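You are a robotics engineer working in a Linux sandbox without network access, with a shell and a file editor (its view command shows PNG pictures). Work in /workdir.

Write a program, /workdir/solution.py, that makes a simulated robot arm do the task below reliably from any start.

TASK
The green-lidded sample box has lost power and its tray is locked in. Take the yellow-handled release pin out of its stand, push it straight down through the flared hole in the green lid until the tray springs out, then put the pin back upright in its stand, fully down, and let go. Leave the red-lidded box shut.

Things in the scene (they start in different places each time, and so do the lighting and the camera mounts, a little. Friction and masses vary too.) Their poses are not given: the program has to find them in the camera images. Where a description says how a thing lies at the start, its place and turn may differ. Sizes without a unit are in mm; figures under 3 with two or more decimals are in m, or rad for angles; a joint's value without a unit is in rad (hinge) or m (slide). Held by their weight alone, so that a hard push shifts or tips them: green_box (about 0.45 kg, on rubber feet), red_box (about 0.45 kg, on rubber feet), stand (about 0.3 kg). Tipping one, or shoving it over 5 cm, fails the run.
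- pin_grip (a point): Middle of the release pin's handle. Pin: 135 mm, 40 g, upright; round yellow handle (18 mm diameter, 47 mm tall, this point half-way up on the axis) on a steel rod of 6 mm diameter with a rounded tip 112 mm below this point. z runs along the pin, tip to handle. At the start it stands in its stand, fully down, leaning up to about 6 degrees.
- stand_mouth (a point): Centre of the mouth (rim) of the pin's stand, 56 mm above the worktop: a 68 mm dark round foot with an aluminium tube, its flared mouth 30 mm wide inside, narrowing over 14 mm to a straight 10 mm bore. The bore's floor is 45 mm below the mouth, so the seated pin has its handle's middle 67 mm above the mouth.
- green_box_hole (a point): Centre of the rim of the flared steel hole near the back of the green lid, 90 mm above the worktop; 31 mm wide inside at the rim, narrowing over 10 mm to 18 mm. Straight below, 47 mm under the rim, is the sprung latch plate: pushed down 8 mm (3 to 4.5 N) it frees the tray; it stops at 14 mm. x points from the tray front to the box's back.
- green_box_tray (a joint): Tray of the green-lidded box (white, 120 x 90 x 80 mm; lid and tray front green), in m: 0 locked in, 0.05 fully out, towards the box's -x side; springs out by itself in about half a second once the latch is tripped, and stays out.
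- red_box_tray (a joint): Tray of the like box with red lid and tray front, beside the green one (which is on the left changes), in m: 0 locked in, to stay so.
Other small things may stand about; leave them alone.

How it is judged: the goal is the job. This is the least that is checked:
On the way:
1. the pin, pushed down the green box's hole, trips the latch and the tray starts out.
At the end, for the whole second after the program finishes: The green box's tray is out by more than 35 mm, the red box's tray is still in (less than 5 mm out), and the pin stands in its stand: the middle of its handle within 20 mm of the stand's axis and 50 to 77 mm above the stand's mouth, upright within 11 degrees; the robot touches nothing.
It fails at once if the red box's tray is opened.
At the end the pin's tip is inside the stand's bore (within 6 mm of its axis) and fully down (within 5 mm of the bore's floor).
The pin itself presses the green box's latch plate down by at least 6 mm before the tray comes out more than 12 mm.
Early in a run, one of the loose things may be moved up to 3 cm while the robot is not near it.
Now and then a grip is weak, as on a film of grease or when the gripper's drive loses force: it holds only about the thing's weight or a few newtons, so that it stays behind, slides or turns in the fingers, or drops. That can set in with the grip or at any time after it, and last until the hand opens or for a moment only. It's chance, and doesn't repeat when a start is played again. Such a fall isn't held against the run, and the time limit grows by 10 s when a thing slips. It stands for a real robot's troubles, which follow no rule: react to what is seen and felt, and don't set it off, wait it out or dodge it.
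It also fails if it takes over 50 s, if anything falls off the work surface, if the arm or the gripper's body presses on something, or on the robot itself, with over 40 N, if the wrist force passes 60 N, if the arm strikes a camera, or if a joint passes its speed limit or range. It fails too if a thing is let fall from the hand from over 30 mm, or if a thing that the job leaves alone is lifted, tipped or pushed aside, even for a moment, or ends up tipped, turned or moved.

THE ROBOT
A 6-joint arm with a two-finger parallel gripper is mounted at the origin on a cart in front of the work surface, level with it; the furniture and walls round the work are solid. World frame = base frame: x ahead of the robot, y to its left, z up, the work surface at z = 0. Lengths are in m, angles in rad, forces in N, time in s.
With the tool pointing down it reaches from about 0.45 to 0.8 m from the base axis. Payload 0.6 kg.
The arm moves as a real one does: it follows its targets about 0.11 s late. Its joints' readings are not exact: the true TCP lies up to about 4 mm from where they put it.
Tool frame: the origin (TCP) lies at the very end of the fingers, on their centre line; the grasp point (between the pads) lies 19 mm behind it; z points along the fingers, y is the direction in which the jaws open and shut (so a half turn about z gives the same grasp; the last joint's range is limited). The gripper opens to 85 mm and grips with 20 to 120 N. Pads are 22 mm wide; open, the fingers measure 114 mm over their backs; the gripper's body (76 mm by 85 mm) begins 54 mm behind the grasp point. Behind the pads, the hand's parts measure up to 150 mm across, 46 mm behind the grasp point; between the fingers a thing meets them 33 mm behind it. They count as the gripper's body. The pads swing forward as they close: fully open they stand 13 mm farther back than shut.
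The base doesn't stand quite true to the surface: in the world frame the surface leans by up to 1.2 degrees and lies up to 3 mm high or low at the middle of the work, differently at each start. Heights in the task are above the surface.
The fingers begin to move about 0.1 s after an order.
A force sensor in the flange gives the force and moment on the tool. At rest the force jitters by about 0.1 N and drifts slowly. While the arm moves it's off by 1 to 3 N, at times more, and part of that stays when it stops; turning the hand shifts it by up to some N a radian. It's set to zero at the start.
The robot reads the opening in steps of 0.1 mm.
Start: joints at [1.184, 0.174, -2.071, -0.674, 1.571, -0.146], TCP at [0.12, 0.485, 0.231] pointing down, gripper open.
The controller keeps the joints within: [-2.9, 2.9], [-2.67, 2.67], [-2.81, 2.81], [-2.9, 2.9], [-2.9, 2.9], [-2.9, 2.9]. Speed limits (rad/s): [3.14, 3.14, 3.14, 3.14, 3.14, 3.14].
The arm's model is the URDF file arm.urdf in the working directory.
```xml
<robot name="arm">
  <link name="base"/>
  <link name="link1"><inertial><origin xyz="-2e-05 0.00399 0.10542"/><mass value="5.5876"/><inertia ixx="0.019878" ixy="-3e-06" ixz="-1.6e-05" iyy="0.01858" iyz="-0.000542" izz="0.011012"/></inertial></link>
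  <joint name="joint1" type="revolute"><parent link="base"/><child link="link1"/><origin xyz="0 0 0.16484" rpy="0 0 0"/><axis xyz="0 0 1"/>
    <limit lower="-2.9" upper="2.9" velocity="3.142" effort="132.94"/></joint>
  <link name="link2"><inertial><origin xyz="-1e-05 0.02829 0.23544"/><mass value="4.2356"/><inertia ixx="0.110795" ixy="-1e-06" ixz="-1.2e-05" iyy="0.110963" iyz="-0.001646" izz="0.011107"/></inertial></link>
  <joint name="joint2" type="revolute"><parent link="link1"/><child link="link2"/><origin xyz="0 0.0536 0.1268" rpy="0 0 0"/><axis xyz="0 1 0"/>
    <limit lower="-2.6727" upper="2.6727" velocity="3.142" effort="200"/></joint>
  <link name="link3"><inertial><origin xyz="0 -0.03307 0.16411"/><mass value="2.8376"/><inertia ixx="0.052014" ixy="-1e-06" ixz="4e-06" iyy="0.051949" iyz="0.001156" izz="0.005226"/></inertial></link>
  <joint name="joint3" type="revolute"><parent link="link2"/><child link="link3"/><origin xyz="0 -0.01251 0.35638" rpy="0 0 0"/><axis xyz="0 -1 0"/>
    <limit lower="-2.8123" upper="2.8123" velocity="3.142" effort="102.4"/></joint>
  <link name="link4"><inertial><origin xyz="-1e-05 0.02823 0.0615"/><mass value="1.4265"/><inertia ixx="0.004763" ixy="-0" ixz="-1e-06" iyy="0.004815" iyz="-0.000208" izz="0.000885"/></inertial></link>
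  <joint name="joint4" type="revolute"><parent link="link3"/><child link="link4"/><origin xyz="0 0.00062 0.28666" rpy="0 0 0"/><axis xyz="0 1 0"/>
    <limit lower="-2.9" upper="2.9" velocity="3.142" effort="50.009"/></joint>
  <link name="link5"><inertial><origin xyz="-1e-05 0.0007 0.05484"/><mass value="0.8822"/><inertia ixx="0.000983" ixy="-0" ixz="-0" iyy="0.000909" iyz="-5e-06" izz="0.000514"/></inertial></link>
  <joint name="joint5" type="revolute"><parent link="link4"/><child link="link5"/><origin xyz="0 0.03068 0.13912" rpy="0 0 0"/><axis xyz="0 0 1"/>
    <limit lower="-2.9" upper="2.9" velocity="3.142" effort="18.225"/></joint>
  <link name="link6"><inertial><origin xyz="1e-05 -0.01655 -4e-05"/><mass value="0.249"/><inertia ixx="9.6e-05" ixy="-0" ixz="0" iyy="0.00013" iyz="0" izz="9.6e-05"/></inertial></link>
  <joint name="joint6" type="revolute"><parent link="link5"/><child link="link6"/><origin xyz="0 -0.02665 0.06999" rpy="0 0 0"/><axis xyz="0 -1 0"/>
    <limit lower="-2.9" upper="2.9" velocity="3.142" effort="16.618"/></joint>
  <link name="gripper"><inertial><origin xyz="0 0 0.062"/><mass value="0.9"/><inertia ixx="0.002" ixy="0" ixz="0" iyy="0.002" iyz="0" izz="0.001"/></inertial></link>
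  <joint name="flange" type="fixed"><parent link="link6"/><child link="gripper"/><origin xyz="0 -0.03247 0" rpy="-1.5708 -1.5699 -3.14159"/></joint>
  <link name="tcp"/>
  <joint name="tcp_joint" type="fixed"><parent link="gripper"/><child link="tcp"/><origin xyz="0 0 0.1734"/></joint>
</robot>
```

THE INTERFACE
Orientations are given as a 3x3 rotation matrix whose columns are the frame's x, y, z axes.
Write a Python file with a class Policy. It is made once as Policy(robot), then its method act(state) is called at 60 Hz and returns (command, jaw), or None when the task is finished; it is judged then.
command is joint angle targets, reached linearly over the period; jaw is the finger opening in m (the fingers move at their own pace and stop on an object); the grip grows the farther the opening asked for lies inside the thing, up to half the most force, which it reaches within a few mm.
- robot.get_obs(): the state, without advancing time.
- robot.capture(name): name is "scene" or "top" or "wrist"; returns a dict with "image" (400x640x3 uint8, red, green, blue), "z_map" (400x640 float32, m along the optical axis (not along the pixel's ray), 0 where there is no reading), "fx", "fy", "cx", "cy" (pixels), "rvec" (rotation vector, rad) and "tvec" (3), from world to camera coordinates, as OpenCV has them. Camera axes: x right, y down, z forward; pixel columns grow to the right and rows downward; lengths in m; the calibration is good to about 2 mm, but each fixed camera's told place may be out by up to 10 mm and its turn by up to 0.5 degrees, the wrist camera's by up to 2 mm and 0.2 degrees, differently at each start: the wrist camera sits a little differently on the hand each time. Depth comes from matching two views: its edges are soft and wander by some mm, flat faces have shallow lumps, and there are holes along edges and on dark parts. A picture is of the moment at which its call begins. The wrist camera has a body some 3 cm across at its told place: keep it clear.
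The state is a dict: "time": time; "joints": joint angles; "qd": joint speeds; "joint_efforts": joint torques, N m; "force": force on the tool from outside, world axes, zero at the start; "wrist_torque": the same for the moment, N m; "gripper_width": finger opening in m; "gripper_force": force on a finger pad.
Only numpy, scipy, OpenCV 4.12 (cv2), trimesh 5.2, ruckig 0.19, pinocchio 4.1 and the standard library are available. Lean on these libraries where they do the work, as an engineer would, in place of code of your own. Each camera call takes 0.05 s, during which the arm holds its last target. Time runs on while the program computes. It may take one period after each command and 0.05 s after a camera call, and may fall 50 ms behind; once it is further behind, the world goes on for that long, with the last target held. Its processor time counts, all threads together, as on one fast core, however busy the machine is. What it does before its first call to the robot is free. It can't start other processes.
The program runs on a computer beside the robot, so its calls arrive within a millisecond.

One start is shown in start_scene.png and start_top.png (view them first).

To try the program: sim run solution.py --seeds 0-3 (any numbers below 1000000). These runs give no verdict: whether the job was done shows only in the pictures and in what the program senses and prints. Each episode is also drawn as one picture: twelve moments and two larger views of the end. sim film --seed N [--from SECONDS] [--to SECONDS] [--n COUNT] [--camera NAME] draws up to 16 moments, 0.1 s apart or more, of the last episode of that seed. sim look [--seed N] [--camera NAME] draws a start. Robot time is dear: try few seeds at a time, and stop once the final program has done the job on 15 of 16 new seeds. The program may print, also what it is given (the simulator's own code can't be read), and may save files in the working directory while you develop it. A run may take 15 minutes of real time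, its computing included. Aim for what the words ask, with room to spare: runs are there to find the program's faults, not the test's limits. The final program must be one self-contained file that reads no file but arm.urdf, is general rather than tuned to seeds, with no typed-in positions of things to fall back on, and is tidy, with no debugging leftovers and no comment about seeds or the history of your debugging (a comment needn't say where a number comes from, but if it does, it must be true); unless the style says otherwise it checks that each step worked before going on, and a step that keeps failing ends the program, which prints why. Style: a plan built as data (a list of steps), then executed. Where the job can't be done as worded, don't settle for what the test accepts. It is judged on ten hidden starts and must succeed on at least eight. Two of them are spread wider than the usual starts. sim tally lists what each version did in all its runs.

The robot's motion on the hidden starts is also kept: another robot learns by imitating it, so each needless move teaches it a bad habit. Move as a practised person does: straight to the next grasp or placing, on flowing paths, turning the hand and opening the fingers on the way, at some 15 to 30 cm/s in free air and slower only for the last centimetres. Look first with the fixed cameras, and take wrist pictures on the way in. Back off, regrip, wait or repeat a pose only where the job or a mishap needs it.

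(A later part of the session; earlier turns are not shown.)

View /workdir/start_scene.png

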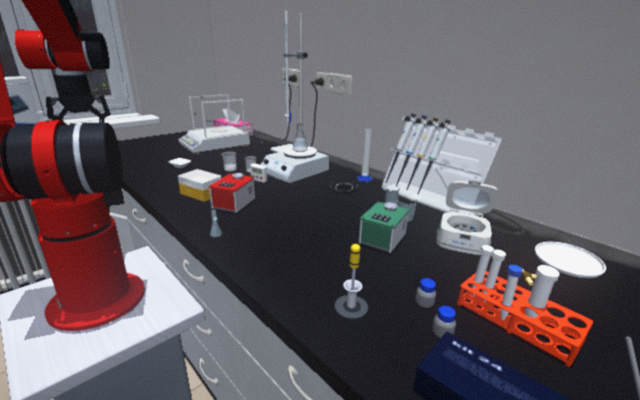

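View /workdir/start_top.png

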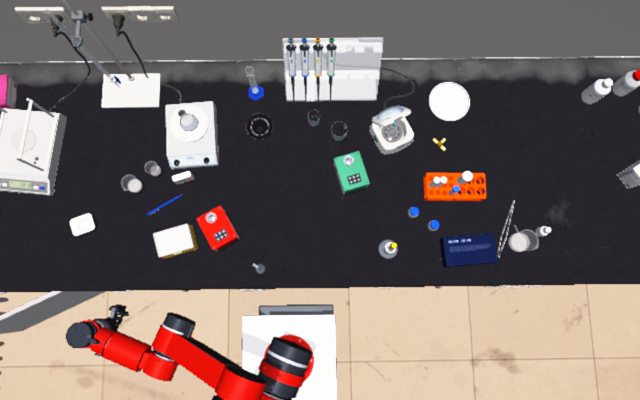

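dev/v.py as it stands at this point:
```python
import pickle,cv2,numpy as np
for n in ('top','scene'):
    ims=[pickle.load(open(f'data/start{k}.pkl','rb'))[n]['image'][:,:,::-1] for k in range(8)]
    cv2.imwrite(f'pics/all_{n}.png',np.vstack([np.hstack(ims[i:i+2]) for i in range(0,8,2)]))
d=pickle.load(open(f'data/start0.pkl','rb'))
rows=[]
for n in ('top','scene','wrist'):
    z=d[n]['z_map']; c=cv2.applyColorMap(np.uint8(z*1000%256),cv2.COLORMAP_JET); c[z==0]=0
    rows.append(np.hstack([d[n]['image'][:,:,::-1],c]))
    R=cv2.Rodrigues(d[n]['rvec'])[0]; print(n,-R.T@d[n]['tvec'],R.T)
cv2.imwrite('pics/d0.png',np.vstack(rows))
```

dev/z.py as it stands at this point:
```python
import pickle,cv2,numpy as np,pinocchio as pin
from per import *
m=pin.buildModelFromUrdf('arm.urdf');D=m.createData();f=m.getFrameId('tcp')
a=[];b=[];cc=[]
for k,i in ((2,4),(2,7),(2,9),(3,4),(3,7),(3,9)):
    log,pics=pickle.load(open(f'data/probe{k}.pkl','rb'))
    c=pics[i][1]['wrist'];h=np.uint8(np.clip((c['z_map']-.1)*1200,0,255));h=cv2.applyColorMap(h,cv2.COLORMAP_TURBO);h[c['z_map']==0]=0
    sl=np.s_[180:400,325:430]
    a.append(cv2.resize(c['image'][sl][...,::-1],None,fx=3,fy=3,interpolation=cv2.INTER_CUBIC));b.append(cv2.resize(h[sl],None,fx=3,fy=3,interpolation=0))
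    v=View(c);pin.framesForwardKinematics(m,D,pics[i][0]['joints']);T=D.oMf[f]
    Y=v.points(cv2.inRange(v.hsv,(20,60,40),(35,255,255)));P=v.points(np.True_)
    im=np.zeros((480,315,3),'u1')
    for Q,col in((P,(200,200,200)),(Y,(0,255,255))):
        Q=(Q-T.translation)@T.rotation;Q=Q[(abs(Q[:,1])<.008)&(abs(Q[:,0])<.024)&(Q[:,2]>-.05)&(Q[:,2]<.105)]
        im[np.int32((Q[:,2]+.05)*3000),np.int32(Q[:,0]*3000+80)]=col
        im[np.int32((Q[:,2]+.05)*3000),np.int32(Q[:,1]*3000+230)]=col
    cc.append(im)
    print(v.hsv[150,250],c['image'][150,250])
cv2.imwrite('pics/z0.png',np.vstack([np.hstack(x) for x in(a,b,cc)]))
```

```bash
cd /workdir; cat > solution.py <<'E'
"""Release the green sample box's tray with the release pin, and put the pin back in its stand.

The fixed cameras give rough places. Wrist pictures taken on the way in give the exact ones, and
the pin's pose in the fingers. PLAN, at the end of the file, lists the steps; Policy executes it.
"""
from collections import Counter, deque
from dataclasses import dataclass
from functools import cached_property
from pathlib import Path
from typing import Callable

import cv2
import numpy as np
import pinocchio
import ruckig
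from numpy.linalg import norm
from scipy.optimize import least_squares
from scipy.spatial import cKDTree
from scipy.spatial.transform import Rotation

cv2.setNumThreads(1)

# The things (m).
HANDLE_RADIUS, HANDLE_HALF, HANDLE_ROUNDING = 0.009, 0.0235, 0.003
ROD_RADIUS, GRIP_TO_TIP = 0.003, 0.112
MOUTH_HEIGHT, MOUTH_RADIUS, BORE_DEPTH = 0.056, 0.0185, 0.045
FOOT_HEIGHT, FOOT_RADIUS = 0.006, 0.0336
LID_HEIGHT, LID_AREA = 0.080, 0.120 * 0.090
HOLE_HEIGHT, HOLE_RADIUS, HOLE_BEHIND_CENTRE = 0.090, 0.0178, 0.038
PLATE_DEPTH, PLATE_PUSH, PLATE_STOP = 0.047, 0.011, 0.014
HOLE_TO_FRONT, TRAY_TRAVEL = 0.100, 0.050

# The robot (m, rad, s).
PERIOD, CAPTURE_TIME, ARM_LAG = 1 / 60, 0.05, 0.11
PAD_CENTRE = np.array([0.0, 0.0, -0.019])
PAD_HALF_WIDTH = 0.011
WRIST_CAMERA = np.array([0.081, -0.019, -0.141])
JOINT_MARGIN, JOINT_SPEED = 0.04, 2.4
INNER_REACH, OUTER_REACH = 0.42, 0.90
JAW_OPEN, JAW_NARROW, JAW_GRIP, JAW_EMPTY = 0.056, 0.036, 0.008, 0.013

# How it moves (m, s, N).
TRAVEL_SPEED, NEAR_SPEED, ENTRY_SPEED, TOUCH_SPEED, PROBE_SPEED = 0.28, 0.18, 0.10, 0.04, 0.015
ACCELERATION, JERK = 0.9, 6.0
METRES_PER_RADIAN = 0.2
HOVER_GAP, APPROACH_GAP, ENTRY_GAP, CARRY_GAP = 0.110, 0.065, 0.012, 0.030
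BUMP_FORCE, STOP_FORCE = 7.0, 10.0
SLIP_LIMIT = 0.005
MAX_FAILURES = 4

UP = np.array([0.0, 0.0, 1.0])
RING_STEP = 0.0005


class StepFailed(Exception):
    """A step did not have the effect it should have."""


def unit(v):
    return v / norm(v, axis=-1, keepdims=True)


def turn_between(a, b):
    """The smallest rotation that takes direction a to direction b."""
    return Rotation.align_vectors([b], [a])[0]


def azimuth(p):
    return np.arctan2(p[1], p[0])


@dataclass
class Pin:
    """The middle of the pin's handle, and the direction from its tip to its handle."""
    grip: np.ndarray
    axis: np.ndarray

    @property
    def tip(self):
        return self.grip - GRIP_TO_TIP * self.axis

    def moved(self, frame):
        return Pin(frame.translation + frame.rotation @ self.grip, frame.rotation @ self.axis)

    def cylindrical(self, points):
        """Each point's place along the axis, and its offset square to it."""
        along = (points - self.grip) @ self.axis
        return along, points - self.grip - np.outer(along, self.axis)


# ------------------------------------------------------------------------------------- seeing

class View:
    """One colour and depth picture, with the tool's frame at that moment."""

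    def __init__(self, shot, tool):
        self.rgb, self.depth, self.tool = shot["image"], shot["z_map"], tool
        self.focal = shot["fx"]
        rotation = cv2.Rodrigues(np.asarray(shot["rvec"], float))[0]
        self.eye = -rotation.T @ np.ravel(shot["tvec"])
        self.lens = np.array([[shot["fx"], 0, shot["cx"]], [0, shot["fy"], shot["cy"]], [0, 0, 1]]) @ rotation

    @cached_property
    def hsv(self):
        return cv2.cvtColor(self.rgb, cv2.COLOR_RGB2HSV)

    @cached_property
    def yellow(self):
        return cv2.inRange(self.hsv, (19, 70, 45), (36, 255, 255))

    @cached_property
    def cloud(self):
        return self.points(stride=5)

    def rays(self, u, v):
        return np.stack([u, v, np.ones_like(u)], -1) @ np.linalg.inv(self.lens).T

    def points(self, mask=True, stride=1):
        v, u = np.nonzero(np.logical_and(self.depth > 0, mask)[::stride, ::stride])
        v, u = v * stride, u * stride
        return self.eye + self.rays(u, v) * self.depth[v, u, None]

    def project(self, points):
        """Pixels and depths of world points."""
        h = (points - self.eye) @ self.lens.T
        return h[..., :2] / h[..., 2:], h[..., 2]

    def sample(self, channel, points):
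        """The channel's values at a 2-D array of world points."""
        return cv2.remap(channel, np.float32(self.project(points)[0]), None, cv2.INTER_LINEAR)

    def overhead(self, channel, centre, half, step):
        """The channel redrawn on a level square round centre: columns along x, rows along y."""
        corner = centre - [half * step, half * step, 0]
        warp = self.lens @ np.c_[[step, 0, 0], [0, step, 0], corner - self.eye]
        return cv2.warpPerspective(channel, warp, (2 * half + 1,) * 2, borderMode=cv2.BORDER_REPLICATE,
                                   flags=cv2.INTER_LINEAR | cv2.WARP_INVERSE_MAP)

    def yellow_blobs(self, bridge, least):
        """Masks of the yellow patches, joined across gaps such as the handle's dark rings."""
        joined = cv2.morphologyEx(self.yellow, cv2.MORPH_CLOSE, np.ones((bridge, bridge), np.uint8))
        count, labels, stats, _ = cv2.connectedComponentsWithStats(joined)
        return [(labels == i) & (self.yellow > 0) for i in range(1, count)
                if stats[i, cv2.CC_STAT_AREA] >= least]


def fit_bench(view, near):
    """The point of the worktop under `near`, and the worktop's normal."""
    points = view.cloud[(norm(view.cloud[:, :2] - near[:2], axis=1) < 0.35) & (abs(view.cloud[:, 2]) < 0.04)]
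    if len(points) < 100:
        raise StepFailed("the worktop is not in sight")
    design = np.c_[points[:, :2] - near[:2], np.ones(len(points))]
    plane = np.array([0, 0, np.percentile(points[:, 2], 40)])
    for tolerance in (0.012, 0.006, 0.004):
        close = abs(design @ plane - points[:, 2]) < tolerance
        plane = np.linalg.lstsq(design[close], points[close, 2], rcond=None)[0]
    return np.r_[near[:2], plane[2]], unit(np.r_[-plane[:2], 1])


def edges(image, soft):
    """The image's gradient, scaled so that any clear edge has a length near 1."""
    image = cv2.GaussianBlur(np.float32(image), (0, 0), 1.0)
    gx, gy = (cv2.Sobel(image, cv2.CV_32F, *order, scale=1 / 8) for order in ((1, 0), (0, 1)))
    length = np.sqrt(gx * gx + gy * gy + soft * soft)
    return cv2.merge([gx / length, gy / length])


def disc_scores(view, channel, centre, radius, reach, soft):
    """How well a level disc, higher in `channel` than its surroundings, fits each place round centre."""
    size = int(radius / RING_STEP) + 5
    gradient = edges(view.overhead(channel, centre, int(reach / RING_STEP) + size, RING_STEP), soft)
    y, x = np.mgrid[-size:size + 1, -size:size + 1]
    distance = np.hypot(x, y) + 1e-9
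    weight = np.exp(-0.5 * (distance - radius / RING_STEP) ** 2)
    template = -np.dstack([x, y]) * (weight / distance / weight.sum())[..., None]
    return cv2.matchTemplate(gradient, np.float32(template), cv2.TM_CCORR)


def best_place(scores, centre):
    _, score, _, at = cv2.minMaxLoc(scores)
    return centre + np.r_[(np.array(at) - len(scores) // 2) * RING_STEP, 0], score


def not_green(view):
    red, green = np.float32(view.rgb[..., 0]), np.float32(view.rgb[..., 1])
    return 255 * (red - green) / (green + 10)


def find_mouth(view, guess, reach):
    """The centre of the stand's mouth, from its rim and its foot; None if they are not seen."""
    base, up = fit_bench(view, guess)
    grey = np.ascontiguousarray(view.rgb[..., 1])
    rim = disc_scores(view, grey, base + MOUTH_HEIGHT * up, MOUTH_RADIUS, reach, soft=4)
    foot = disc_scores(view, grey, base + FOOT_HEIGHT * up, FOOT_RADIUS, reach, soft=4)
    mouth, score = best_place(0.6 * rim + 0.4 * foot, base + MOUTH_HEIGHT * up)
    return mouth if score > 0.4 else None


def find_hole(view, guess, reach):
    """The centre of the green lid's hole, from its rim's colour and relief; None if it is not seen."""
    base, up = fit_bench(view, guess)
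    centre = base + HOLE_HEIGHT * up
    colour = disc_scores(view, not_green(view), centre, HOLE_RADIUS, reach, soft=3)
    relief = disc_scores(view, -1000 * cv2.medianBlur(view.depth, 5), centre, HOLE_RADIUS, reach, soft=0.5)
    hole, score = best_place(0.7 * colour + 0.3 * relief, centre)
    return hole if score > 0.4 else None


def find_green_box(top):
    """The green lid's hole and the direction from the box's front to its back, from overhead."""
    step, half = 0.002, int(OUTER_REACH / 0.002)
    green = top.overhead(cv2.inRange(top.hsv, (62, 40, 30), (92, 255, 255)), LID_HEIGHT * UP, half, step)
    outlines = cv2.findContours(np.uint8(green > 127), cv2.RETR_EXTERNAL, cv2.CHAIN_APPROX_SIMPLE)[0]
    lids = [outline for outline in outlines if 0.6 < cv2.contourArea(outline) * step ** 2 / LID_AREA < 1.8]
    if not lids:
        raise StepFailed("no green lid is in sight")
    middle, (width, height), angle = cv2.minAreaRect(max(lids, key=cv2.contourArea))
    angle = np.radians(angle + (90 if height > width else 0))
    centre = np.r_[(np.array(middle) - half) * step, HOLE_HEIGHT]
    channel, ends = not_green(top), []
    for back in np.outer([1, -1], [np.cos(angle), np.sin(angle), 0]):
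        guess = centre + HOLE_BEHIND_CENTRE * back
        ends.append((*best_place(disc_scores(top, channel, guess, HOLE_RADIUS, 0.008, soft=6), guess), back))
    hole, _, back = max(ends, key=lambda end: end[1])
    return hole, back


def find_standing_pin(top, scene):
    """The yellow spot seen from overhead that the side view shows at the height of the handle."""
    height = MOUTH_HEIGHT - BORE_DEPTH + GRIP_TO_TIP
    gap_to_yellow = cv2.distanceTransform(255 - scene.yellow, cv2.DIST_L2, 3)
    found = []
    for blob in top.yellow_blobs(bridge=3, least=8):
        v, u = np.nonzero(blob)
        ray = top.rays(u.mean(), v.mean())
        grip = top.eye + ray * (height - top.eye[2]) / ray[2]
        if norm(grip[:2]) > OUTER_REACH or grip[0] < 0:
            continue
        pixel, depth = scene.project(grip)
        u, v = np.int32(np.clip(pixel, 0, np.array(blob.shape[::-1]) - 1))
        confirmed = gap_to_yellow[v, u] * depth / scene.focal < 0.025
        found.append((confirmed, np.mean(top.hsv[blob][:, 0]), grip))
    if not found:
        raise StepFailed("no yellow handle is in sight")
    return Pin(max(found, key=lambda spot: spot[:2])[2], UP)


def handle_gaps(pin, points):
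    """Signed distances of points from the handle's surface."""
    along, across = pin.cylindrical(points)
    side = norm(across, axis=1) - HANDLE_RADIUS + HANDLE_ROUNDING
    end = abs(along) - HANDLE_HALF + HANDLE_ROUNDING
    return (np.hypot(np.maximum(side, 0), np.maximum(end, 0)) + np.minimum(np.maximum(side, end), 0)
            - HANDLE_ROUNDING)


def fit_pin(start, handle, rod, eye):
    """The pin that best fits depth points on its handle and on the near side of its rod."""
    sideways = np.linalg.svd(start.axis[None])[2][1:]

    def pin_at(x):
        return Pin(start.grip + x[:3] / 1000, unit(start.axis + x[3:] @ sideways / 100))

    def residuals(x):
        pin = pin_at(x)
        facing = unit(pin.cylindrical(eye[None])[1])
        rod_gaps = pin.cylindrical(rod)[1] - 0.6 * ROD_RADIUS * facing
        return 1000 * np.r_[handle_gaps(pin, handle), rod_gaps.ravel(), 1e-4 * x]

    return pin_at(least_squares(residuals, np.zeros(5), loss="soft_l1", ftol=1e-3, max_nfev=12).x)


def thinned(points, most):
    return points[::len(points) // most + 1]


def find_pin(view, near, reach):
    """The pin's pose from a wrist picture, if its handle is within `reach` of `near`; else None."""
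    blobs = [view.points(blob) for blob in view.yellow_blobs(bridge=13, least=150)]
    blobs = [(norm(np.median(points, axis=0) - near), thinned(points, 200)) for points in blobs if len(points) > 80]
    filled = cv2.morphologyEx(view.depth, cv2.MORPH_CLOSE, np.ones((35, 35), np.uint8))
    slender = view.points((filled - view.depth > 0.004) & (view.yellow == 0))
    for distance, handle in sorted(blobs, key=lambda blob: blob[0]):
        middle = np.median(handle, axis=0)
        handle = handle[norm(handle - middle, axis=1) < 0.045]
        if distance > reach or len(handle) < 40:
            continue
        longest = np.linalg.svd(handle - handle.mean(axis=0), full_matrices=False)[2][0]
        start = Pin(handle.mean(axis=0) + 0.7 * HANDLE_RADIUS * unit(middle - view.eye), longest)
        pin = fit_pin(start, handle, np.empty((0, 3)), view.eye)

        # The rod is the direction near the handle's axis, either way, that most slender points share.
        offsets = slender - pin.grip
        length = norm(offsets, axis=1)
        ahead = (length > 0.035) & (length < GRIP_TO_TIP) & (abs(offsets @ pin.axis) > 0.95 * length)
        if ahead.sum() < 20:
            continue
        rod = thinned(slender[ahead], 300)
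        directions = unit(rod - pin.grip)
        agree = directions @ directions.T > np.cos(0.05)
        rod = rod[agree[np.argmax(agree.sum(axis=1))]]
        pin = fit_pin(Pin(pin.grip, unit(pin.grip - rod.mean(axis=0))), handle, thinned(rod, 100), view.eye)
        if np.median(abs(handle_gaps(pin, handle))) < 0.002:
            return pin
    return None


def sharpen_tip(view, pin):
    """Turn the pin about its handle until the outline of its tip lies on the colour picture's edges."""
    centre = pin.tip + ROD_RADIUS * pin.axis
    sight = unit(centre - view.eye)
    side = unit(np.cross(pin.axis, sight))
    onward = np.cross(side, sight)
    onward *= -np.sign(onward @ pin.axis)
    angles = np.r_[np.full(8, -np.pi / 2), np.linspace(-1, 1, 9), np.full(8, np.pi / 2)]
    back = np.r_[np.linspace(0.03, 0, 8), np.zeros(9), np.linspace(0, 0.03, 8)]
    normals = np.outer(np.sin(angles), side) + np.outer(np.cos(angles), onward)
    outline = centre + np.outer(back, pin.axis) + ROD_RADIUS * normals
    a, b = np.mgrid[-0.003:0.003:25j, -0.003:0.003:25j].reshape(2, -1)
    shifts = np.outer(a, side) + np.outer(b, onward)
    places = outline + shifts[:, None] * (1 - back / GRIP_TO_TIP)[:, None]
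    outside, inside = (np.float32(view.sample(view.rgb, places + gap * normals)) for gap in (0.0006, -0.0006))
    contrast = norm(outside - inside, axis=2)
    scores = np.mean(contrast / (contrast + 30), axis=1)
    if scores.max() < 0.3:
        return pin
    return Pin(pin.grip, unit(pin.grip - centre - shifts[np.argmax(scores)]))


def new_yellow(view, before):
    """Where a fixed camera shows the most yellow that its earlier picture did not; or None."""
    old = cv2.dilate(before.yellow, np.ones((5, 5), np.uint8)) > 0
    spots = [view.points(blob & ~old) for blob in view.yellow_blobs(bridge=3, least=10)]
    spots = [(len(points), np.median(points, axis=0)) for points in spots if len(points) >= 6]
    spots = [(size, p) for size, p in spots if norm(p[:2]) < OUTER_REACH and -0.03 < p[2] < 0.2]
    return max(spots, key=lambda spot: spot[0])[1] if spots else None


def tray_progress(before, after, hole, back):
    """The share of the way out that the tray has filled between two pictures; None if that space is hidden."""
    side = np.cross(UP, back)
    front = hole - HOLE_TO_FRONT * back - HOLE_HEIGHT * UP
    out, across, height = np.mgrid[0.02:TRAY_TRAVEL:4j, -0.035:0.035:8j, 0.015:0.06:5j].reshape(3, 1, -1, 1)
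    space = front - out * back + across * side + height * UP
    if np.mean(before.sample(before.depth, space) > before.project(space)[1]) < 0.25:
        return None
    arrived = after.points(before.depth - after.depth > 0.015) - front
    out = -arrived @ back
    inside = (abs(arrived @ side) < 0.06) & (abs(arrived[:, 2] - 0.045) < 0.04) & (out > -0.02) & (out < 0.08)
    return np.percentile(out[inside], 90) / TRAY_TRAVEL if inside.sum() >= 25 else 0.0


# ------------------------------------------------------------------------------------- moving
# A pose is (x, y, z, tilt x, tilt y, yaw): the tool points down, turned by yaw about the vertical,
# and is then tilted by the level rotation vector (tilt x, tilt y).

def frame_of(pose):
    turn = Rotation.from_rotvec([pose[3], pose[4], 0]) * Rotation.from_rotvec(pose[5] * UP)
    return pinocchio.SE3(turn.as_matrix() @ np.diag([1.0, -1.0, -1.0]), pose[:3].copy())


def pose_of(position, rotation, yaw_near):
    tilt = turn_between(-UP, rotation[:, 2])
    yaw = azimuth(tilt.inv().apply(rotation[:, 0].copy()))
    return np.r_[position, tilt.as_rotvec()[:2], yaw_near + (yaw - yaw_near + np.pi) % (2 * np.pi) - np.pi]


def shifted(pose, offset):
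    return pose + np.r_[offset, 0, 0, 0]


def backed_off(pose, gap):
    return shifted(pose, -gap * frame_of(pose).rotation[:, 2])


def holding_pose(held, tip, axis, yaw):
    """The pose, turned to about `yaw`, that puts the held pin's tip at `tip` and its axis along `axis`."""
    level = frame_of(np.r_[np.zeros(5), yaw]).rotation
    rotation = turn_between(level @ held.axis, axis).as_matrix() @ level
    return pose_of(tip - rotation @ held.tip, rotation, yaw)


def is_standing(pin):
    return pin.axis[2] > np.sin(np.radians(55))


def grasp_pose(pin, yaw, slant):
    """A standing pin is taken along its axis, at `yaw`. Any other is taken with the tool slanted by
    `slant` towards its tip, so that the hand can set it upright afterwards."""
    if is_standing(pin):
        return holding_pose(Pin(PAD_CENTRE, -UP), pin.tip, pin.axis, yaw)
    heading = np.array([np.cos(yaw), np.sin(yaw), 0])
    x, z = np.sin(slant) * UP + np.cos(slant) * heading, np.sin(slant) * heading - np.cos(slant) * UP
    contact = PAD_CENTRE
    if pin.axis[2] < 0.4:
        # On a flat support the pads' lower corners take the handle, stopping just short of the support.
        dip = 0.7 * HANDLE_RADIUS
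        contact = np.array([dip / 2 / np.sin(slant) - PAD_HALF_WIDTH, 0, -dip / 2 / np.cos(slant)])
    rotation = np.c_[x, np.cross(z, x), z]
    return pose_of(pin.grip - 0.003 * pin.axis - rotation @ contact, rotation, yaw)


class Arm:
    """Kinematics, and a rough model of the hand and wrist as spheres."""

    def __init__(self):
        beside = Path(globals().get("__file__", ".")).with_name("arm.urdf")
        self.model = pinocchio.buildModelFromUrdf(str(beside) if beside.exists() else "arm.urdf")
        self.data = self.model.createData()
        self.tcp = self.model.getFrameId("tcp")
        self.limit = self.model.upperPositionLimit - JOINT_MARGIN

    def tool(self, joints):
        pinocchio.framesForwardKinematics(self.model, self.data, joints)
        return self.data.oMf[self.tcp].copy()

    def solve(self, pose, joints):
        """Joint angles for the pose, found from the given ones; None if it is out of range."""
        target = frame_of(pose)
        for _ in range(30):
            error = pinocchio.log6(self.tool(joints).actInv(target)).vector
            if norm(error) < 1e-5:
                return joints if np.all(abs(joints) < self.limit) else None
            jacobian = pinocchio.computeFrameJacobian(self.model, self.data, joints, self.tcp)
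            step = np.linalg.solve(jacobian.T @ jacobian + 1e-6 * np.eye(6), jacobian.T @ error)
            joints = joints + step * min(1.0, 0.3 / norm(step))
        return None

    def posture(self, pose):
        """Joint angles for a far-off pose, elbow up; None if out of range or near a singularity."""
        bearing = azimuth(pose)
        joints = self.solve(pose, np.array([bearing, 0.3, -1.8, -0.55, np.pi / 2, bearing - pose[5]]))
        return joints if joints is not None and np.sin(joints[4]) > 0.4 and joints[2] < -0.3 else None

    def skeleton(self, joints):
        """Points along the arm, from its base to the fingertips."""
        tcp = self.tool(joints).translation
        corners = np.array([placement.translation for placement in self.data.oMi] + [tcp])
        return np.linspace(corners[:-1], corners[1:], 5, axis=1).reshape(-1, 3)

    def spheres(self, joints, jaw):
        """Rows of (x, y, z, radius): the twelve of the fingers first, then the hand's and the wrist's."""
        local = [(x, side * (jaw / 2 + 0.005), z, 0.006)
                 for x in (-0.005, 0.005) for side in (-1, 1) for z in (-0.006, -0.018, -0.030)]
        local += [(0, side * (jaw / 2 + 0.012), -0.048, 0.015) for side in (-1, 1)]
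        local += [(0, side * 0.043, -0.072, 0.022) for side in (-1, 1)]
        local = np.array(local + [(0, 0, -0.110, 0.045), (0, 0, -0.155, 0.045), (*WRIST_CAMERA, 0.025)])
        tool = self.tool(joints)
        hand = np.c_[tool.translation + local[:, :3] @ tool.rotation.T, local[:, 3]]
        wrist = [(*self.data.oMi[i].translation, 0.06) for i in (4, 5, 6)]
        return np.vstack([hand, wrist])


class Motion:
    """The commanded pose, as a sum of straight jerk-limited strokes. Strokes that overlap in time
    round off the corner between them, and a correction is one more stroke."""

    def __init__(self, pose):
        self.goal, self.clock, self.strokes = pose, 0.0, []

    def _add(self, direction, order):
        trajectory = ruckig.Trajectory(1)
        ruckig.Ruckig(1).calculate(order, trajectory)
        length = trajectory.at_time(trajectory.duration)[0][0]
        self.strokes.append((self.clock, direction, length, trajectory))
        self.goal = self.goal + length * direction

    def go(self, pose, speed):
        change = pose - self.goal
        length = max(norm(change[:3]), METRES_PER_RADIAN * norm(change[3:]))
        if length > 1e-5:
            order = ruckig.InputParameter(1)
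            order.target_position = [length]
            order.max_velocity, order.max_acceleration, order.max_jerk = [speed], [ACCELERATION], [JERK]
            self._add(change / length, order)

    def brake(self):
        self.goal, running, self.strokes = self.pose(), self.strokes, []
        for start, direction, _, trajectory in running:
            order = ruckig.InputParameter(1)
            order.control_interface = ruckig.ControlInterface.Velocity
            _, order.current_velocity, order.current_acceleration = trajectory.at_time(self.clock - start)
            order.max_acceleration, order.max_jerk = [3 * ACCELERATION], [10 * JERK]
            self._add(direction, order)

    def advance(self, seconds):
        self.clock += seconds
        self.strokes = [stroke for stroke in self.strokes if stroke[0] + stroke[3].duration > self.clock]

    def pose(self, ahead=0.0):
        pose = self.goal.copy()
        for start, direction, length, trajectory in self.strokes:
            done = trajectory.at_time(min(self.clock + ahead - start, trajectory.duration))[0][0]
            pose -= (length - done) * direction
        return pose

    def time_left(self):
        return max((start + trajectory.duration - self.clock for start, _, _, trajectory in self.strokes),
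                   default=0.0)


def ramp_time(speed):
    """How long a stroke takes to reach `speed`, or to stop from it."""
    return speed / ACCELERATION + ACCELERATION / JERK if speed > ACCELERATION ** 2 / JERK else 2 * np.sqrt(speed / JERK)


# -------------------------------------------------------------------------------------- doing

class Policy:
    """Executes PLAN. Steps and their helpers are generators that yield once per control period."""

    def __init__(self, robot):
        self.robot, self.arm = robot, Arm()
        self.state = self.motion = self.joints = None
        self.jaw, self.lead = JAW_OPEN, 0.0
        self.forces = deque(maxlen=4)
        self.first_views, self.obstacles = {}, None
        self.up, self.mouth, self.hole, self.box_back = UP, None, None, None
        self.pin = None         # the free pin in the world frame, while its place is known
        self.held = None        # the pin in the tool frame, while it is in the fingers
        self.pin_seen = False   # whether the wrist camera has measured the free pin
        self.tray_out = self.pin_in_box = self.finished = False
        self.program = self.execute()

    def act(self, state):
        if self.motion is None:
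            self.state, self.joints = state, np.array(state["joints"])
            tool = self.arm.tool(self.joints)
            self.motion = Motion(pose_of(tool.translation, tool.rotation, azimuth(tool.translation)))
        self.take_in(state)
        self.forces.append(state["force"])
        if next(self.program, "ended") == "ended":
            return None
        joints = self.arm.solve(self.motion.pose(PERIOD + self.lead), self.joints)
        if joints is None:
            print("Stopped: the path leaves the arm's range.")
            return None
        allowed = JOINT_SPEED * (PERIOD + CAPTURE_TIME / 2)
        self.joints = self.joints + np.clip(joints - self.joints, -allowed, allowed)
        self.lead = 0.0
        return self.joints, self.jaw

    def take_in(self, state):
        self.motion.advance(min(state["time"] - self.state["time"], CAPTURE_TIME))
        self.state = state

    def execute(self):
        names = [step.name for step in PLAN]
        failures, index = Counter(), 0
        while index < len(PLAN) and not self.finished:
            step = PLAN[index]
            try:
                if step.needed(self):
                    yield from step.action(self)
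                index += 1
            except StepFailed as reason:
                print(f"{self.state['time']:.1f} s: '{step.name}' failed: {reason}.")
                failures[step.name] += 1
                self.motion.brake()
                while self.motion.time_left() > 0:
                    yield
                if failures[step.name] >= MAX_FAILURES:
                    print(f"Stopped: '{step.name}' keeps failing.")
                    return
                if self.held is not None:
                    index = names.index(step.retry_from or step.name)
                elif self.obstacles is not None:
                    index = names.index(RECOVERY_STEP)
        print(f"Done after {self.state['time']:.1f} s: the tray is out and the pin is in its stand.")

    # Waiting, feeling and looking.

    def tick(self):
        yield
        if self.held is not None and self.state["gripper_width"] < JAW_EMPTY:
            self.held = None
            raise StepFailed("the pin slipped out of the fingers")

    def wait(self, seconds):
        end = self.state["time"] + seconds
        while self.state["time"] < end:
            yield from self.tick()

    def until_left(self, seconds):
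        """Carry on until the strokes under way have only this long to run."""
        while self.motion.time_left() > seconds:
            yield from self.tick()

    def force(self):
        return np.mean(self.forces, axis=0)

    def feel_along(self, legs, baseline, limit):
        """Run through (pose, speed) legs without stopping. If the force passes `limit`, stop there
        and return True."""
        legs, end = list(legs), None
        while end is None or self.state["time"] < end:
            if legs and (self.motion.time_left() <= ramp_time(legs[0][1])):
                self.motion.go(*legs.pop(0))
            elif end is None and self.motion.time_left() == 0:
                end = self.state["time"] + ARM_LAG
            yield from self.tick()
            if norm(self.force() - baseline) > limit:
                here = self.arm.tool(self.state["joints"]).translation
                self.motion = Motion(np.r_[here, self.motion.pose()[3:]])
                return True
        return False

    def look(self, camera="wrist"):
        """Take a picture on the move. The target stands still meanwhile, so it is first set ahead
        by half that time."""
        self.lead = CAPTURE_TIME / 2
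        yield from self.tick()
        view = View(self.robot.capture(camera), self.arm.tool(self.state["joints"]))
        self.take_in(self.robot.get_obs())
        return view

    def measure_held(self, view):
        """Update the pin's pose in the fingers; returns how far its handle has slid."""
        pin = find_pin(view, self.held.moved(view.tool).grip, 0.06)
        if pin is None:
            return 0.0
        before, self.held = self.held, sharpen_tip(view, pin).moved(view.tool.inverse())
        return norm(self.held.grip - before.grip)

    def measure_free(self, view, near, reach):
        """Update the free pin and, if it is at the stand, the stand; returns whether it was seen."""
        pin = find_pin(view, near, reach)
        if pin is None:
            return False
        self.pin, self.pin_seen = pin, True
        if is_standing(pin) and norm((pin.tip - self.mouth)[:2]) < 0.07:
            mouth = find_mouth(view, pin.tip, 0.02)
            if mouth is not None:
                self.mouth, self.up = mouth, fit_bench(view, mouth)[1]
        return True

    def pin_is_seated(self):
        offset = self.pin.tip - (self.mouth - BORE_DEPTH * self.up)
        return norm(offset[:2]) < 0.008 and abs(offset[2]) < 0.005 and self.pin.axis[2] > np.cos(0.19)

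    # Choosing where to go.

    def clearance(self, pose, jaw, obstacles):
        """The least gap between the robot at `pose` and the worktop or the obstacles."""
        joints = self.arm.posture(pose)
        if joints is None:
            return -np.inf
        spheres = self.arm.spheres(joints, jaw)
        gaps = obstacles.query(spheres[:, :3])[0] - spheres[:, 3]
        return min(gaps.min(), np.min(spheres[12:, 2] - spheres[12:, 3]) - 0.01)

    def first_clear(self, options, obstacles):
        """Of (pose, jaw, ...) options in order of liking, the first with room, else the roomiest."""
        gaps = []
        for option in options:
            gaps.append((self.clearance(*option[:2], obstacles), option))
            if gaps[-1][0] > 0.004:
                return option
        gap, option = max(gaps, key=lambda pair: pair[0])
        if gap < -0.006:
            raise StepFailed("the hand has no room there")
        return option

    def obstacles_beside(self, point, radius):
        return self.obstacles[norm(self.obstacles[:, :2] - point[:2], axis=1) > radius]

    def yaws_at(self, point):
        """Yaws to try at a place, beginning with the one that needs the least turn of the wrist."""
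        bearing, present = azimuth(point), self.motion.goal[5] - azimuth(self.motion.goal)
        turns = [present] + sorted(np.radians(np.arange(-160, 161, 20)), key=lambda turn: abs(turn - present))
        return [bearing + turn for turn in turns]

    def choose_grasp(self, view):
        """The yaw, slant and jaw opening with which to take the free pin."""
        pin = self.pin
        if is_standing(pin):
            options = ((grasp_pose(pin, yaw, 0.0), JAW_OPEN, yaw, 0.0) for yaw in self.yaws_at(pin.grip))
            return self.first_clear(options, cKDTree(self.obstacles_beside(pin.grip, 0.06)))[1:]
        base, up = fit_bench(view, pin.grip)
        near = view.points(stride=3)
        along, across = pin.cylindrical(near)
        on_pin = (norm(across, axis=1) < HANDLE_RADIUS + 0.005) & (along < 0.035) & (along > -0.125)
        on_hand = norm(near - view.tool.translation, axis=1) < 0.09
        floor = max(0.008, (pin.grip - base) @ up - 0.003)
        near = near[((near - base) @ up > floor) & ~on_pin & ~on_hand]
        obstacles = cKDTree(np.vstack([near, self.obstacles_beside(pin.grip, 0.10)]))
        bearing = azimuth(pin.grip)
        heading = bearing + (azimuth(-pin.axis) - bearing + np.pi) % (2 * np.pi) - np.pi
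        headings = [heading, heading - 0.2 * np.sign(heading - bearing), heading - 0.35 * np.sign(heading - bearing)]
        options = ((grasp_pose(pin, yaw, slant), jaw, yaw, slant) for yaw in headings
                   for slant in np.radians([42, 35, 50, 28, 22]) for jaw in (JAW_NARROW, JAW_NARROW - 0.008))
        return self.first_clear(options, obstacles)[1:]

    def clear_height(self, start, end):
        """A height that passes over everything between two places."""
        line = np.linspace(start[:2], end[:2], 20)
        under = np.sort(self.obstacles[cKDTree(line).query(self.obstacles[:, :2])[0] < 0.05, 2])
        return max([HOLE_HEIGHT, *under[-10:-9]]) + CARRY_GAP

    def travel(self, goal):
        """Set off for `goal`: straight, or in a curve round the base where the line passes too near it."""
        start = self.motion.goal
        if min(norm(np.linspace(start[:2], goal[:2], 11), axis=1)) < min(INNER_REACH, norm(start[:2]), norm(goal[:2])) - 0.02:
            for share in (1 / 3, 2 / 3):
                via = start + share * (goal - start)
                bearing = azimuth(start) + share * (azimuth(goal) - azimuth(start))
                via[:2] = (INNER_REACH + 0.04) * np.array([np.cos(bearing), np.sin(bearing)])
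                self.motion.go(via, TRAVEL_SPEED)
                yield from self.until_left(ramp_time(TRAVEL_SPEED))
        self.motion.go(goal, TRAVEL_SPEED)

    def rise_to(self, height):
        if height > self.motion.goal[2]:
            self.motion.go(shifted(self.motion.goal, (height - self.motion.goal[2]) * UP), TRAVEL_SPEED)

    def bring_tip_to(self, place, measure):
        """Carry the pin, upright, to just over the opening place(); measure(view) updates that place."""
        goal = self.motion.goal
        tip_height = self.clear_height(goal, place())
        depth = PLATE_DEPTH + PLATE_STOP if place() is self.hole else BORE_DEPTH
        options = ((holding_pose(self.held, place() - depth * self.up, self.up, yaw), JAW_NARROW, yaw)
                   for yaw in self.yaws_at(place()))
        yaw = self.first_clear(options, cKDTree(self.obstacles_beside(place(), 0.06)))[2]

        def over(gap):
            return holding_pose(self.held, place() + gap * self.up, self.up, yaw)

        gap = tip_height - place()[2]
        self.rise_to(over(gap)[2])
        while self.held.moved(frame_of(self.motion.pose())).tip[2] < tip_height - 0.05 and self.motion.time_left() > 0:
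            yield from self.tick()
        yield from self.travel(over(gap))
        yield from self.until_left(0.5)
        view = yield from self.look()
        self.measure_held(view)
        if measure(view, 0.06):
            self.motion.go(over(gap), NEAR_SPEED)
            yield from self.until_left(0.3)
            self.motion.go(over(ENTRY_GAP), NEAR_SPEED)
        for _ in range(4):
            yield from self.until_left(0.3)
            view = yield from self.look()
            self.measure_held(view)
            if measure(view, 0.04):
                correction = norm((over(ENTRY_GAP) - self.motion.goal)[:3])
                self.motion.go(over(ENTRY_GAP), NEAR_SPEED)
                if correction < 0.005:
                    return
            yield from self.until_left(0.1)
        raise StepFailed("the pin's tip cannot be lined up with the opening")

    def back_out(self, rim):
        """Lift the pin's tip clear of the opening it is in."""
        tip = self.held.moved(frame_of(self.motion.goal)).tip
        self.motion.go(shifted(self.motion.goal, (rim[2] + CARRY_GAP - tip[2]) * self.up), NEAR_SPEED)
        yield from self.until_left(0.1)

    def open_and_retreat(self):
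        self.held, self.jaw = None, JAW_OPEN
        end = self.state["time"] + 1.0
        while self.state["gripper_width"] < JAW_OPEN - 0.015 and self.state["time"] < end:
            yield from self.tick()
        self.motion.go(backed_off(self.motion.goal, APPROACH_GAP + 0.01), NEAR_SPEED)

    # The steps.

    def survey(self):
        for camera in ("top", "scene"):
            self.first_views[camera] = yield from self.look(camera)
        top, scene = self.first_views.values()
        self.hole, self.box_back = find_green_box(top)
        self.pin = find_standing_pin(top, scene)
        self.mouth = np.r_[self.pin.grip[:2], MOUTH_HEIGHT]
        base, up = fit_bench(top, self.hole)
        points = top.points(stride=2)
        points[:, 2] = (points - base) @ up
        points = points[(points[:, 2] > 0.02) & (norm(points[:, :2], axis=1) < OUTER_REACH + 0.2)]
        off_arm = cKDTree(self.arm.skeleton(self.joints)[:, :2]).query(points[:, :2])[0] > 0.15
        off_pin = norm(points[:, :2] - self.mouth[:2], axis=1) > 0.035
        self.obstacles = points[off_arm & off_pin]

    def find_lost_pin(self):
        """Look for the pin under the hand, then with the fixed cameras, until it lies still."""
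        self.pin, self.pin_seen, self.pin_in_box, self.jaw = None, False, False, JAW_OPEN
        self.rise_to(MOUTH_HEIGHT - BORE_DEPTH + GRIP_TO_TIP + APPROACH_GAP)
        yield from self.until_left(0.0)
        last = None
        for attempt in range(10):
            view = yield from self.look()
            self.pin_seen = self.measure_free(view, view.tool.translation, 0.5)
            place = self.pin.grip if self.pin_seen else None
            for camera, before in self.first_views.items():
                if place is None:
                    place = new_yellow((yield from self.look(camera)), before)
            if place is not None and last is not None and norm(place - last) < 0.006:
                if not self.pin_seen:
                    self.pin = Pin(place, UP)
                self.finished = self.tray_out and self.pin_seen and self.pin_is_seated()
                return
            if place is None and attempt == 2:
                # The arm itself may hide the pin: look again from higher up.
                self.rise_to(min(self.motion.goal[2] + 0.08, 0.36))
                yield from self.until_left(0.0)
            last = place
            yield from self.wait(0.15)
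        self.pin = None
        raise StepFailed("the pin is nowhere to be seen at rest")

    def reach_for_pin(self):
        if not self.pin_seen:
            hover = np.r_[self.pin.grip[:2], max(self.pin.grip[2] + HOVER_GAP - 0.02, 0.2), 0, 0, azimuth(self.pin.grip)]
            if self.arm.posture(hover) is None:
                raise StepFailed("the pin is out of reach")
            yield from self.travel(hover)
            yield from self.until_left(0.5)
        for _ in range(3):
            view = yield from self.look()
            if self.measure_free(view, self.pin.grip, 0.09):
                break
            yield from self.until_left(self.motion.time_left() / 3)
        else:
            raise StepFailed("the wrist camera does not show the pin")
        self.jaw, yaw, slant = self.choose_grasp(view)
        if is_standing(self.pin):
            gap = APPROACH_GAP
        else:
            gap = HOVER_GAP
        approach = backed_off(grasp_pose(self.pin, yaw, slant), gap)
        self.motion.go(np.r_[approach[:2], max(approach[2], self.motion.goal[2]), approach[3:]], TRAVEL_SPEED)
        yield from self.until_left(0.35)
        self.motion.go(approach, NEAR_SPEED)
        for _ in range(4):
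            yield from self.until_left(0.3)
            before = self.pin
            if not self.measure_free((yield from self.look()), before.grip, 0.05):
                continue
            grasp = grasp_pose(self.pin, yaw, slant)
            self.motion.go(backed_off(grasp, gap), NEAR_SPEED)
            if norm(self.pin.grip - before.grip) < 0.005:
                break
            yield from self.until_left(0.1)
        else:
            raise StepFailed("the fingers cannot be lined up with the pin")
        legs = [(backed_off(grasp, 0.012), NEAR_SPEED), (grasp, ENTRY_SPEED if is_standing(self.pin) else TOUCH_SPEED)]
        if (yield from self.feel_along(legs, self.force(), STOP_FORCE)):
            if norm((self.motion.goal - grasp)[:3]) > 0.006:
                self.motion.go(backed_off(self.motion.goal, gap), NEAR_SPEED)
                yield from self.until_left(0.0)
                raise StepFailed("the hand bumped into something")
            self.motion.go(shifted(self.motion.goal, 0.002 * UP), TOUCH_SPEED)

    def grip_pin(self):
        self.jaw = JAW_GRIP
        end = self.state["time"] + 0.7
        while self.state["gripper_force"] < 30 and self.state["time"] < end:
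            yield from self.tick()
        if abs(self.state["gripper_width"] - 2 * HANDLE_RADIUS) > 0.004 or self.state["gripper_force"] < 30:
            yield from self.open_and_retreat()
            yield from self.until_left(0.0)
            raise StepFailed("the fingers have no firm hold on the handle")
        self.held = self.pin.moved(self.arm.tool(self.state["joints"]).inverse())
        self.pin = None

    def lift_pin(self):
        """Lift the pin, and see that it comes along while its tip is still guided."""
        start = self.motion.goal
        standing = is_standing(self.held.moved(frame_of(start)))
        self.rise_to(HOLE_HEIGHT + CARRY_GAP + (self.held.moved(frame_of(start)).grip[2] > 0.06) * 0 + start[2]
                     - self.held.moved(frame_of(start)).tip[2])
        while self.motion.pose()[2] < start[2] + 0.035 and self.motion.time_left() > 0:
            yield from self.tick()
        slid = self.measure_held((yield from self.look()))
        self.pin_in_box = False
        if standing and slid > SLIP_LIMIT:
            self.motion.brake()
            self.motion.go(shifted(start, slid * UP), ENTRY_SPEED)
            yield from self.until_left(0.0)
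            yield from self.open_and_retreat()
            yield from self.until_left(0.0)
            raise StepFailed(f"the pin slid {1000 * slid:.0f} mm in the fingers")

    def bring_to_hole(self):
        def measure(view, reach):
            hole = find_hole(view, self.hole, reach)
            self.hole = self.hole if hole is None else hole
            return hole is not None

        yield from self.bring_tip_to(lambda: self.hole, measure)

    def press_latch(self):
        """Push the plate a little past its trip point; if no tray is seen to come, on to its stop."""
        entry, baseline = self.motion.goal, self.force()

        def down(depth):
            return shifted(entry, -(ENTRY_GAP + depth) * self.up)

        def watch_tray():
            for _ in range(3):
                yield from self.wait(0.12)
                progress = tray_progress(before, (yield from self.look("scene")), self.hole, self.box_back)
                if progress is None or progress > 0.7:
                    break
            return progress

        self.motion.go(down(PLATE_DEPTH - 0.002), ENTRY_SPEED)
        before = yield from self.look("scene")
        stopped = yield from self.feel_along([(down(PLATE_DEPTH + PLATE_PUSH), TOUCH_SPEED)], baseline, STOP_FORCE)
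        progress = yield from watch_tray()
        if not stopped and (progress is None or progress < 0.3):
            stopped = yield from self.feel_along([(down(PLATE_DEPTH + PLATE_STOP + 0.015), PROBE_SPEED)],
                                                 baseline, STOP_FORCE)
            progress = yield from watch_tray()
        view = yield from self.look()
        self.measure_held(view)
        pressed = (self.hole - self.held.moved(view.tool).tip) @ self.up - PLATE_DEPTH
        self.tray_out = pressed > PLATE_PUSH - 0.002 if progress is None else progress > 0.5
        if not self.tray_out:
            yield from self.back_out(self.hole)
            raise StepFailed("the tray did not come out")
        self.pin_in_box = True

    def bring_to_stand(self):
        def measure(view, reach):
            mouth = find_mouth(view, self.mouth, reach)
            self.mouth = self.mouth if mouth is None else mouth
            return mouth is not None

        yield from self.bring_tip_to(lambda: self.mouth, measure)

    def seat_pin(self):
        seat = shifted(self.motion.goal, -(ENTRY_GAP + BORE_DEPTH) * self.up)
        legs = [(shifted(seat, 0.006 * self.up), ENTRY_SPEED), (seat, TOUCH_SPEED)]
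        yield from self.feel_along(legs, self.force(), BUMP_FORCE)
        if self.motion.goal[2] - seat[2] > 0.015:
            yield from self.back_out(self.mouth)
            raise StepFailed("the pin caught on the stand's mouth")

    def let_go(self):
        yield from self.open_and_retreat()
        yield from self.until_left(0.1)
        seen = self.measure_free((yield from self.look()), self.mouth + 0.067 * self.up, 0.06)
        yield from self.until_left(0.0)
        if not (seen and self.pin_is_seated()):
            raise StepFailed("the pin does not stand fully down in its stand")


@dataclass
class Step:
    """A step that fails with the pin in hand is taken up again at `retry_from`; one that fails with
    the hand empty leads to RECOVERY_STEP."""
    name: str
    action: Callable
    needed: Callable = lambda policy: True
    retry_from: str = ""


RECOVERY_STEP = "find the pin again"
PLAN = [
    Step("find the pin and the green box", Policy.survey),
    Step(RECOVERY_STEP, Policy.find_lost_pin, needed=lambda policy: policy.pin is None),
    Step("reach for the pin", Policy.reach_for_pin),
    Step("grip the handle", Policy.grip_pin),
    Step("lift the pin", Policy.lift_pin),
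    Step("bring the pin to the hole", Policy.bring_to_hole, needed=lambda policy: not policy.tray_out),
    Step("press the latch", Policy.press_latch, needed=lambda policy: not policy.tray_out,
         retry_from="bring the pin to the hole"),
    Step("draw the pin out of the box", Policy.lift_pin, needed=lambda policy: policy.pin_in_box),
    Step("bring the pin to its stand", Policy.bring_to_stand),
    Step("seat the pin", Policy.seat_pin, retry_from="bring the pin to its stand"),
    Step("let go", Policy.let_go),
]
E
python - <<'E'
s=open('/workdir/solution.py').read()
s=s.replace("""                elif self.obstacles is not None:
                    index =""","""                elif self.obstacles is not None:
                    self.pin = None
                    index =""")
s=s.replace("""        standing = is_standing(self.held.moved(frame_of(start)))
        self.rise_to(HOLE_HEIGHT + CARRY_GAP + (self.held.moved(frame_of(start)).grip[2] > 0.06) * 0 + start[2]
                     - self.held.moved(frame_of(start)).tip[2])
""","""        pin = self.held.moved(frame_of(start))
        self.rise_to(start[2] + max(HOLE_HEIGHT + CARRY_GAP - pin.tip[2], 0.05))
""").replace("if standing and slid","if is_standing(pin) and slid")
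open('/workdir/solution.py','w').write(s)
E
cat > dev/t3.py <<'E'
import sys;sys.path.insert(0,'.')
from solution import *
import pickle,time
np.set_printoptions(precision=1,suppress=True,linewidth=200)
A=Arm()
for k in range(8):
    d=pickle.load(open(f'data/start{k}.pkl','rb'));t=time.time();top,sc=View(d['top'],None),View(d['scene'],None)
    h,b=find_green_box(top);print(h*1e3,b,find_standing_pin(top,sc).grip*1e3,round(time.time()-t,3))
for k in range(4):
    log,pics=pickle.load(open(f'data/probe{k}.pkl','rb'));print(k)
    for i,(s,d) in enumerate(pics):
        if 'wrist' not in d: continue
        v=View(d['wrist'],A.tool(s['joints']));t=time.time();p=find_pin(v,v.tool.translation,.4);t=time.time()-t
        if p is None: print(i,None,round(t,3));continue
        if s['gripper_width']<.02 and i>2:
            h=p.moved(v.tool.inverse());t2=time.time();g=sharpen_tip(v,p).moved(v.tool.inverse());print(i,'held',h.grip*1e3,h.tip*1e3,g.tip*1e3,round(t,3),round(time.time()-t2,3))
        else:
            t2=time.time();m=find_mouth(v,p.tip,.02);t2=time.time()-t2;print(i,'free',p.grip*1e3,p.axis*57.3,(p.tip-m)*1e3 if m is not None else None,round(t,3),round(t2,3))
t=time.time();find_hole(v,p.tip,.06);print(time.time()-t);t=time.time();find_mouth(v,p.tip,.06);print(time.time()-t)
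E
OMP_NUM_THREADS=1 python dev/t3.py
```

```text
[636.6 142.8  90. ] [ 1.  -0.3 -0. ] [ 553.5 -271.1  123. ] 0.027
[585.5 -30.9  90. ] [1.  0.3 0. ] [ 514.7 -174.6  123. ] 0.019
[ 574.2 -179.    90. ] [1. 0. 0.] [ 405.4 -275.4  123. ] 0.016
[563.  151.4  90. ] [ 1.  -0.3 -0. ] [ 555.2 -359.3  123. ] 0.018
[617.9 161.   90. ] [ 1.  -0.3 -0. ] [ 456.7 -287.6  123. ] 0.017
[543.6  90.8  90. ] [ 1.  -0.1 -0. ] [ 430.3 -458.8  123. ] 0.018
[634.3 -44.8  90. ] [ 1.  -0.1 -0. ] [ 561.9 -222.4  123. ] 0.017
[572.3 -88.6  90. ] [ 1.  -0.2 -0. ] [ 454.4 -238.4  123. ] 0.018
0
0 None 0.019
1 None 0.011
2 None 0.005
3 free [ 546.6 -265.9  121.1] [-1.1 -1.6 57.3] [  1.8   1.3 -46.3] 0.013 0.01
4 free [ 546.4 -265.3  122.2] [-0.6  0.4 57.3] [  0.9  -2.6 -45.5] 0.015 0.01
5 free [ 546.2 -264.7  121.2] [ 1.   1.  57.3] [ -2.6  -3.1 -46.5] 0.015 0.01
6 free [ 546.3 -264.6  121.9] [ -1.7  18.5 -54.2] None 0.013 0.01
7 free [ 547.  -265.3  122.1] [-1.2 -0.7 57.3] [  2.4   0.4 -45.8] 0.014 0.01
8 None 0.005
9 None 0.013
10 None 0.013
1
0 None 0.015
1 None 0.014
2 free [ 519.  -185.5  102.4] [ 9.4  4.1 56.4] [-19.6 -10.5 -65.6] 0.015 0.008
3 free [ 520.8 -184.1  122. ] [ 0.3 -0.8 57.3] [ -0.1   1.  -47.5] 0.013 0.008
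4 free [ 520.2 -184.2  122.1] [-1.5 -0.  57.3] [  3.4   0.  -47.3] 0.012 0.009
5 free [ 520.  -184.   121.6] [ 0.5  1.4 57.3] [ -0.6  -2.4 -48. ] 0.013 0.009
6 free [ 519.8 -184.8  121.3] [-10.8  -9.7 -55.4] [ 18.9  18.6 172.6] 0.012 0.009
7 free [ 519.8 -185.6  122.3] [-13.4 -12.2 -54.4] None 0.013 0.009
8 free [ 521.3 -184.5  122.2] [ 1.3 -2.2 57.2] [ -1.1   4.  -47.3] 0.012 0.008
9 free [ 521.5 -184.8  121.5] [ 2.3  0.4 57.3] [ -3.6  -2.  -48. ] 0.012 0.008
10 free [ 521.5 -183.9  122.1] [ 0.1 -1.7 57.3] [  0.8   3.  -47.4] 0.014 0.009
2
0 free [ 404.4 -262.3  117.1] [-12.4 -12.7 -54.5] None 0.014 0.008
1 free [ 405.2 -261.8  116.6] [-2.   1.2 57.3] [  2.   -3.  -46.4] 0.012 0.009
2 free [ 406.1 -260.6  116.6] [-1.   1.1 57.3] [  1.   -2.  -46.3] 0.014 0.009
3 held [ -1.3   0.  -17. ] [-0.  -0.3 95. ] [-0.7 -0.2 95. ] 0.015 0.002
4 held [ -1.3  -0.3 -17.5] [ 0.2 -0.4 94.5] [-0.3 -0.3 94.5] 0.014 0.002
5 held [ -1.3  -0.1 -17.2] [ 0.1 -0.4 94.8] [ 1.2 -0.7 94.8] 0.014 0.002
6 held [ -1.1  -0.1 -17.2] [ 0.1 -0.5 94.8] [-0.3 -0.4 94.8] 0.015 0.002
7 held [ -1.1  -0.1 -17.1] [ 0.2 -0.4 94.9] [-0.5 -0.3 94.9] 0.015 0.002
8 held [ -1.3  -0.3 -17.1] [-0.  -0.3 94.9] [-0.5 -0.2 94.9] 0.013 0.002
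9 held [ -1.2  -0.3 -17.2] [-0.2  0.2 94.8] [-0.3 -0.3 94.8] 0.014 0.002
10 held [ -1.3  -0.1 -17.3] [ 0.1 -0.3 94.7] [-0.4 -0.2 94.7] 0.014 0.002
11 held [ -1.3   0.  -17.2] [ 0.2 -0.2 94.8] [-0.6 -0.3 94.8] 0.015 0.002
12 free [ 403.8 -248.3  116.1] [-15.7  -5.4 -54.8] None 0.013 0.009
3
0 free [ 545.4 -353.8  117.1] [  8.4  17.1 -54.1] None 0.014 0.009
1 free [ 544.3 -356.9  116.9] [-1.7 -0.  57.3] [  3.   -1.2 -45.8] 0.013 0.009
2 free [ 545.  -355.8  116.9] [-0.4  1.6 57.3] [  1.   -3.2 -45.7] 0.015 0.009
3 held [ -2.6   0.3 -17.7] [-3.3  1.2 94.3] [-4.2  0.6 94.3] 0.015 0.002
4 held [ -2.4   0.4 -17.7] [-3.   1.  94.3] [-3.7  0.4 94.3] 0.016 0.002
5 held [ -2.5   0.2 -17.7] [-3.4  1.1 94.2] [-3.6  0.4 94.2] 0.015 0.002
6 held [ -2.6   0.2 -17.7] [-3.8  0.2 94.3] [-3.6  0.1 94.3] 0.014 0.002
7 held [ -2.5   0.  -17.7] [-3.4  0.8 94.3] [-3.5  0.3 94.3] 0.015 0.002
8 held [ -2.5   0.2 -17.7] [-3.1  0.4 94.3] [-3.6  0.5 94.3] 0.015 0.002
9 held [ -2.4   0.3 -17.6] [-3.1  0.7 94.4] [-3.9  0.6 94.4] 0.016 0.002
10 held [ -2.4   0.1 -17.8] [-3.1  1.2 94.2] [-3.5  0.5 94.2] 0.015 0.002
11 held [ -2.5   0.4 -17.6] [-3.1  0.9 94.4] [-4.4  0.7 94.4] 0.016 0.002
12 free [ 541.9 -343.1  113.6] [-17.5  -5.8 -54.3] None 0.013 0.009
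0.01585245132446289
0.017397165298461914
```

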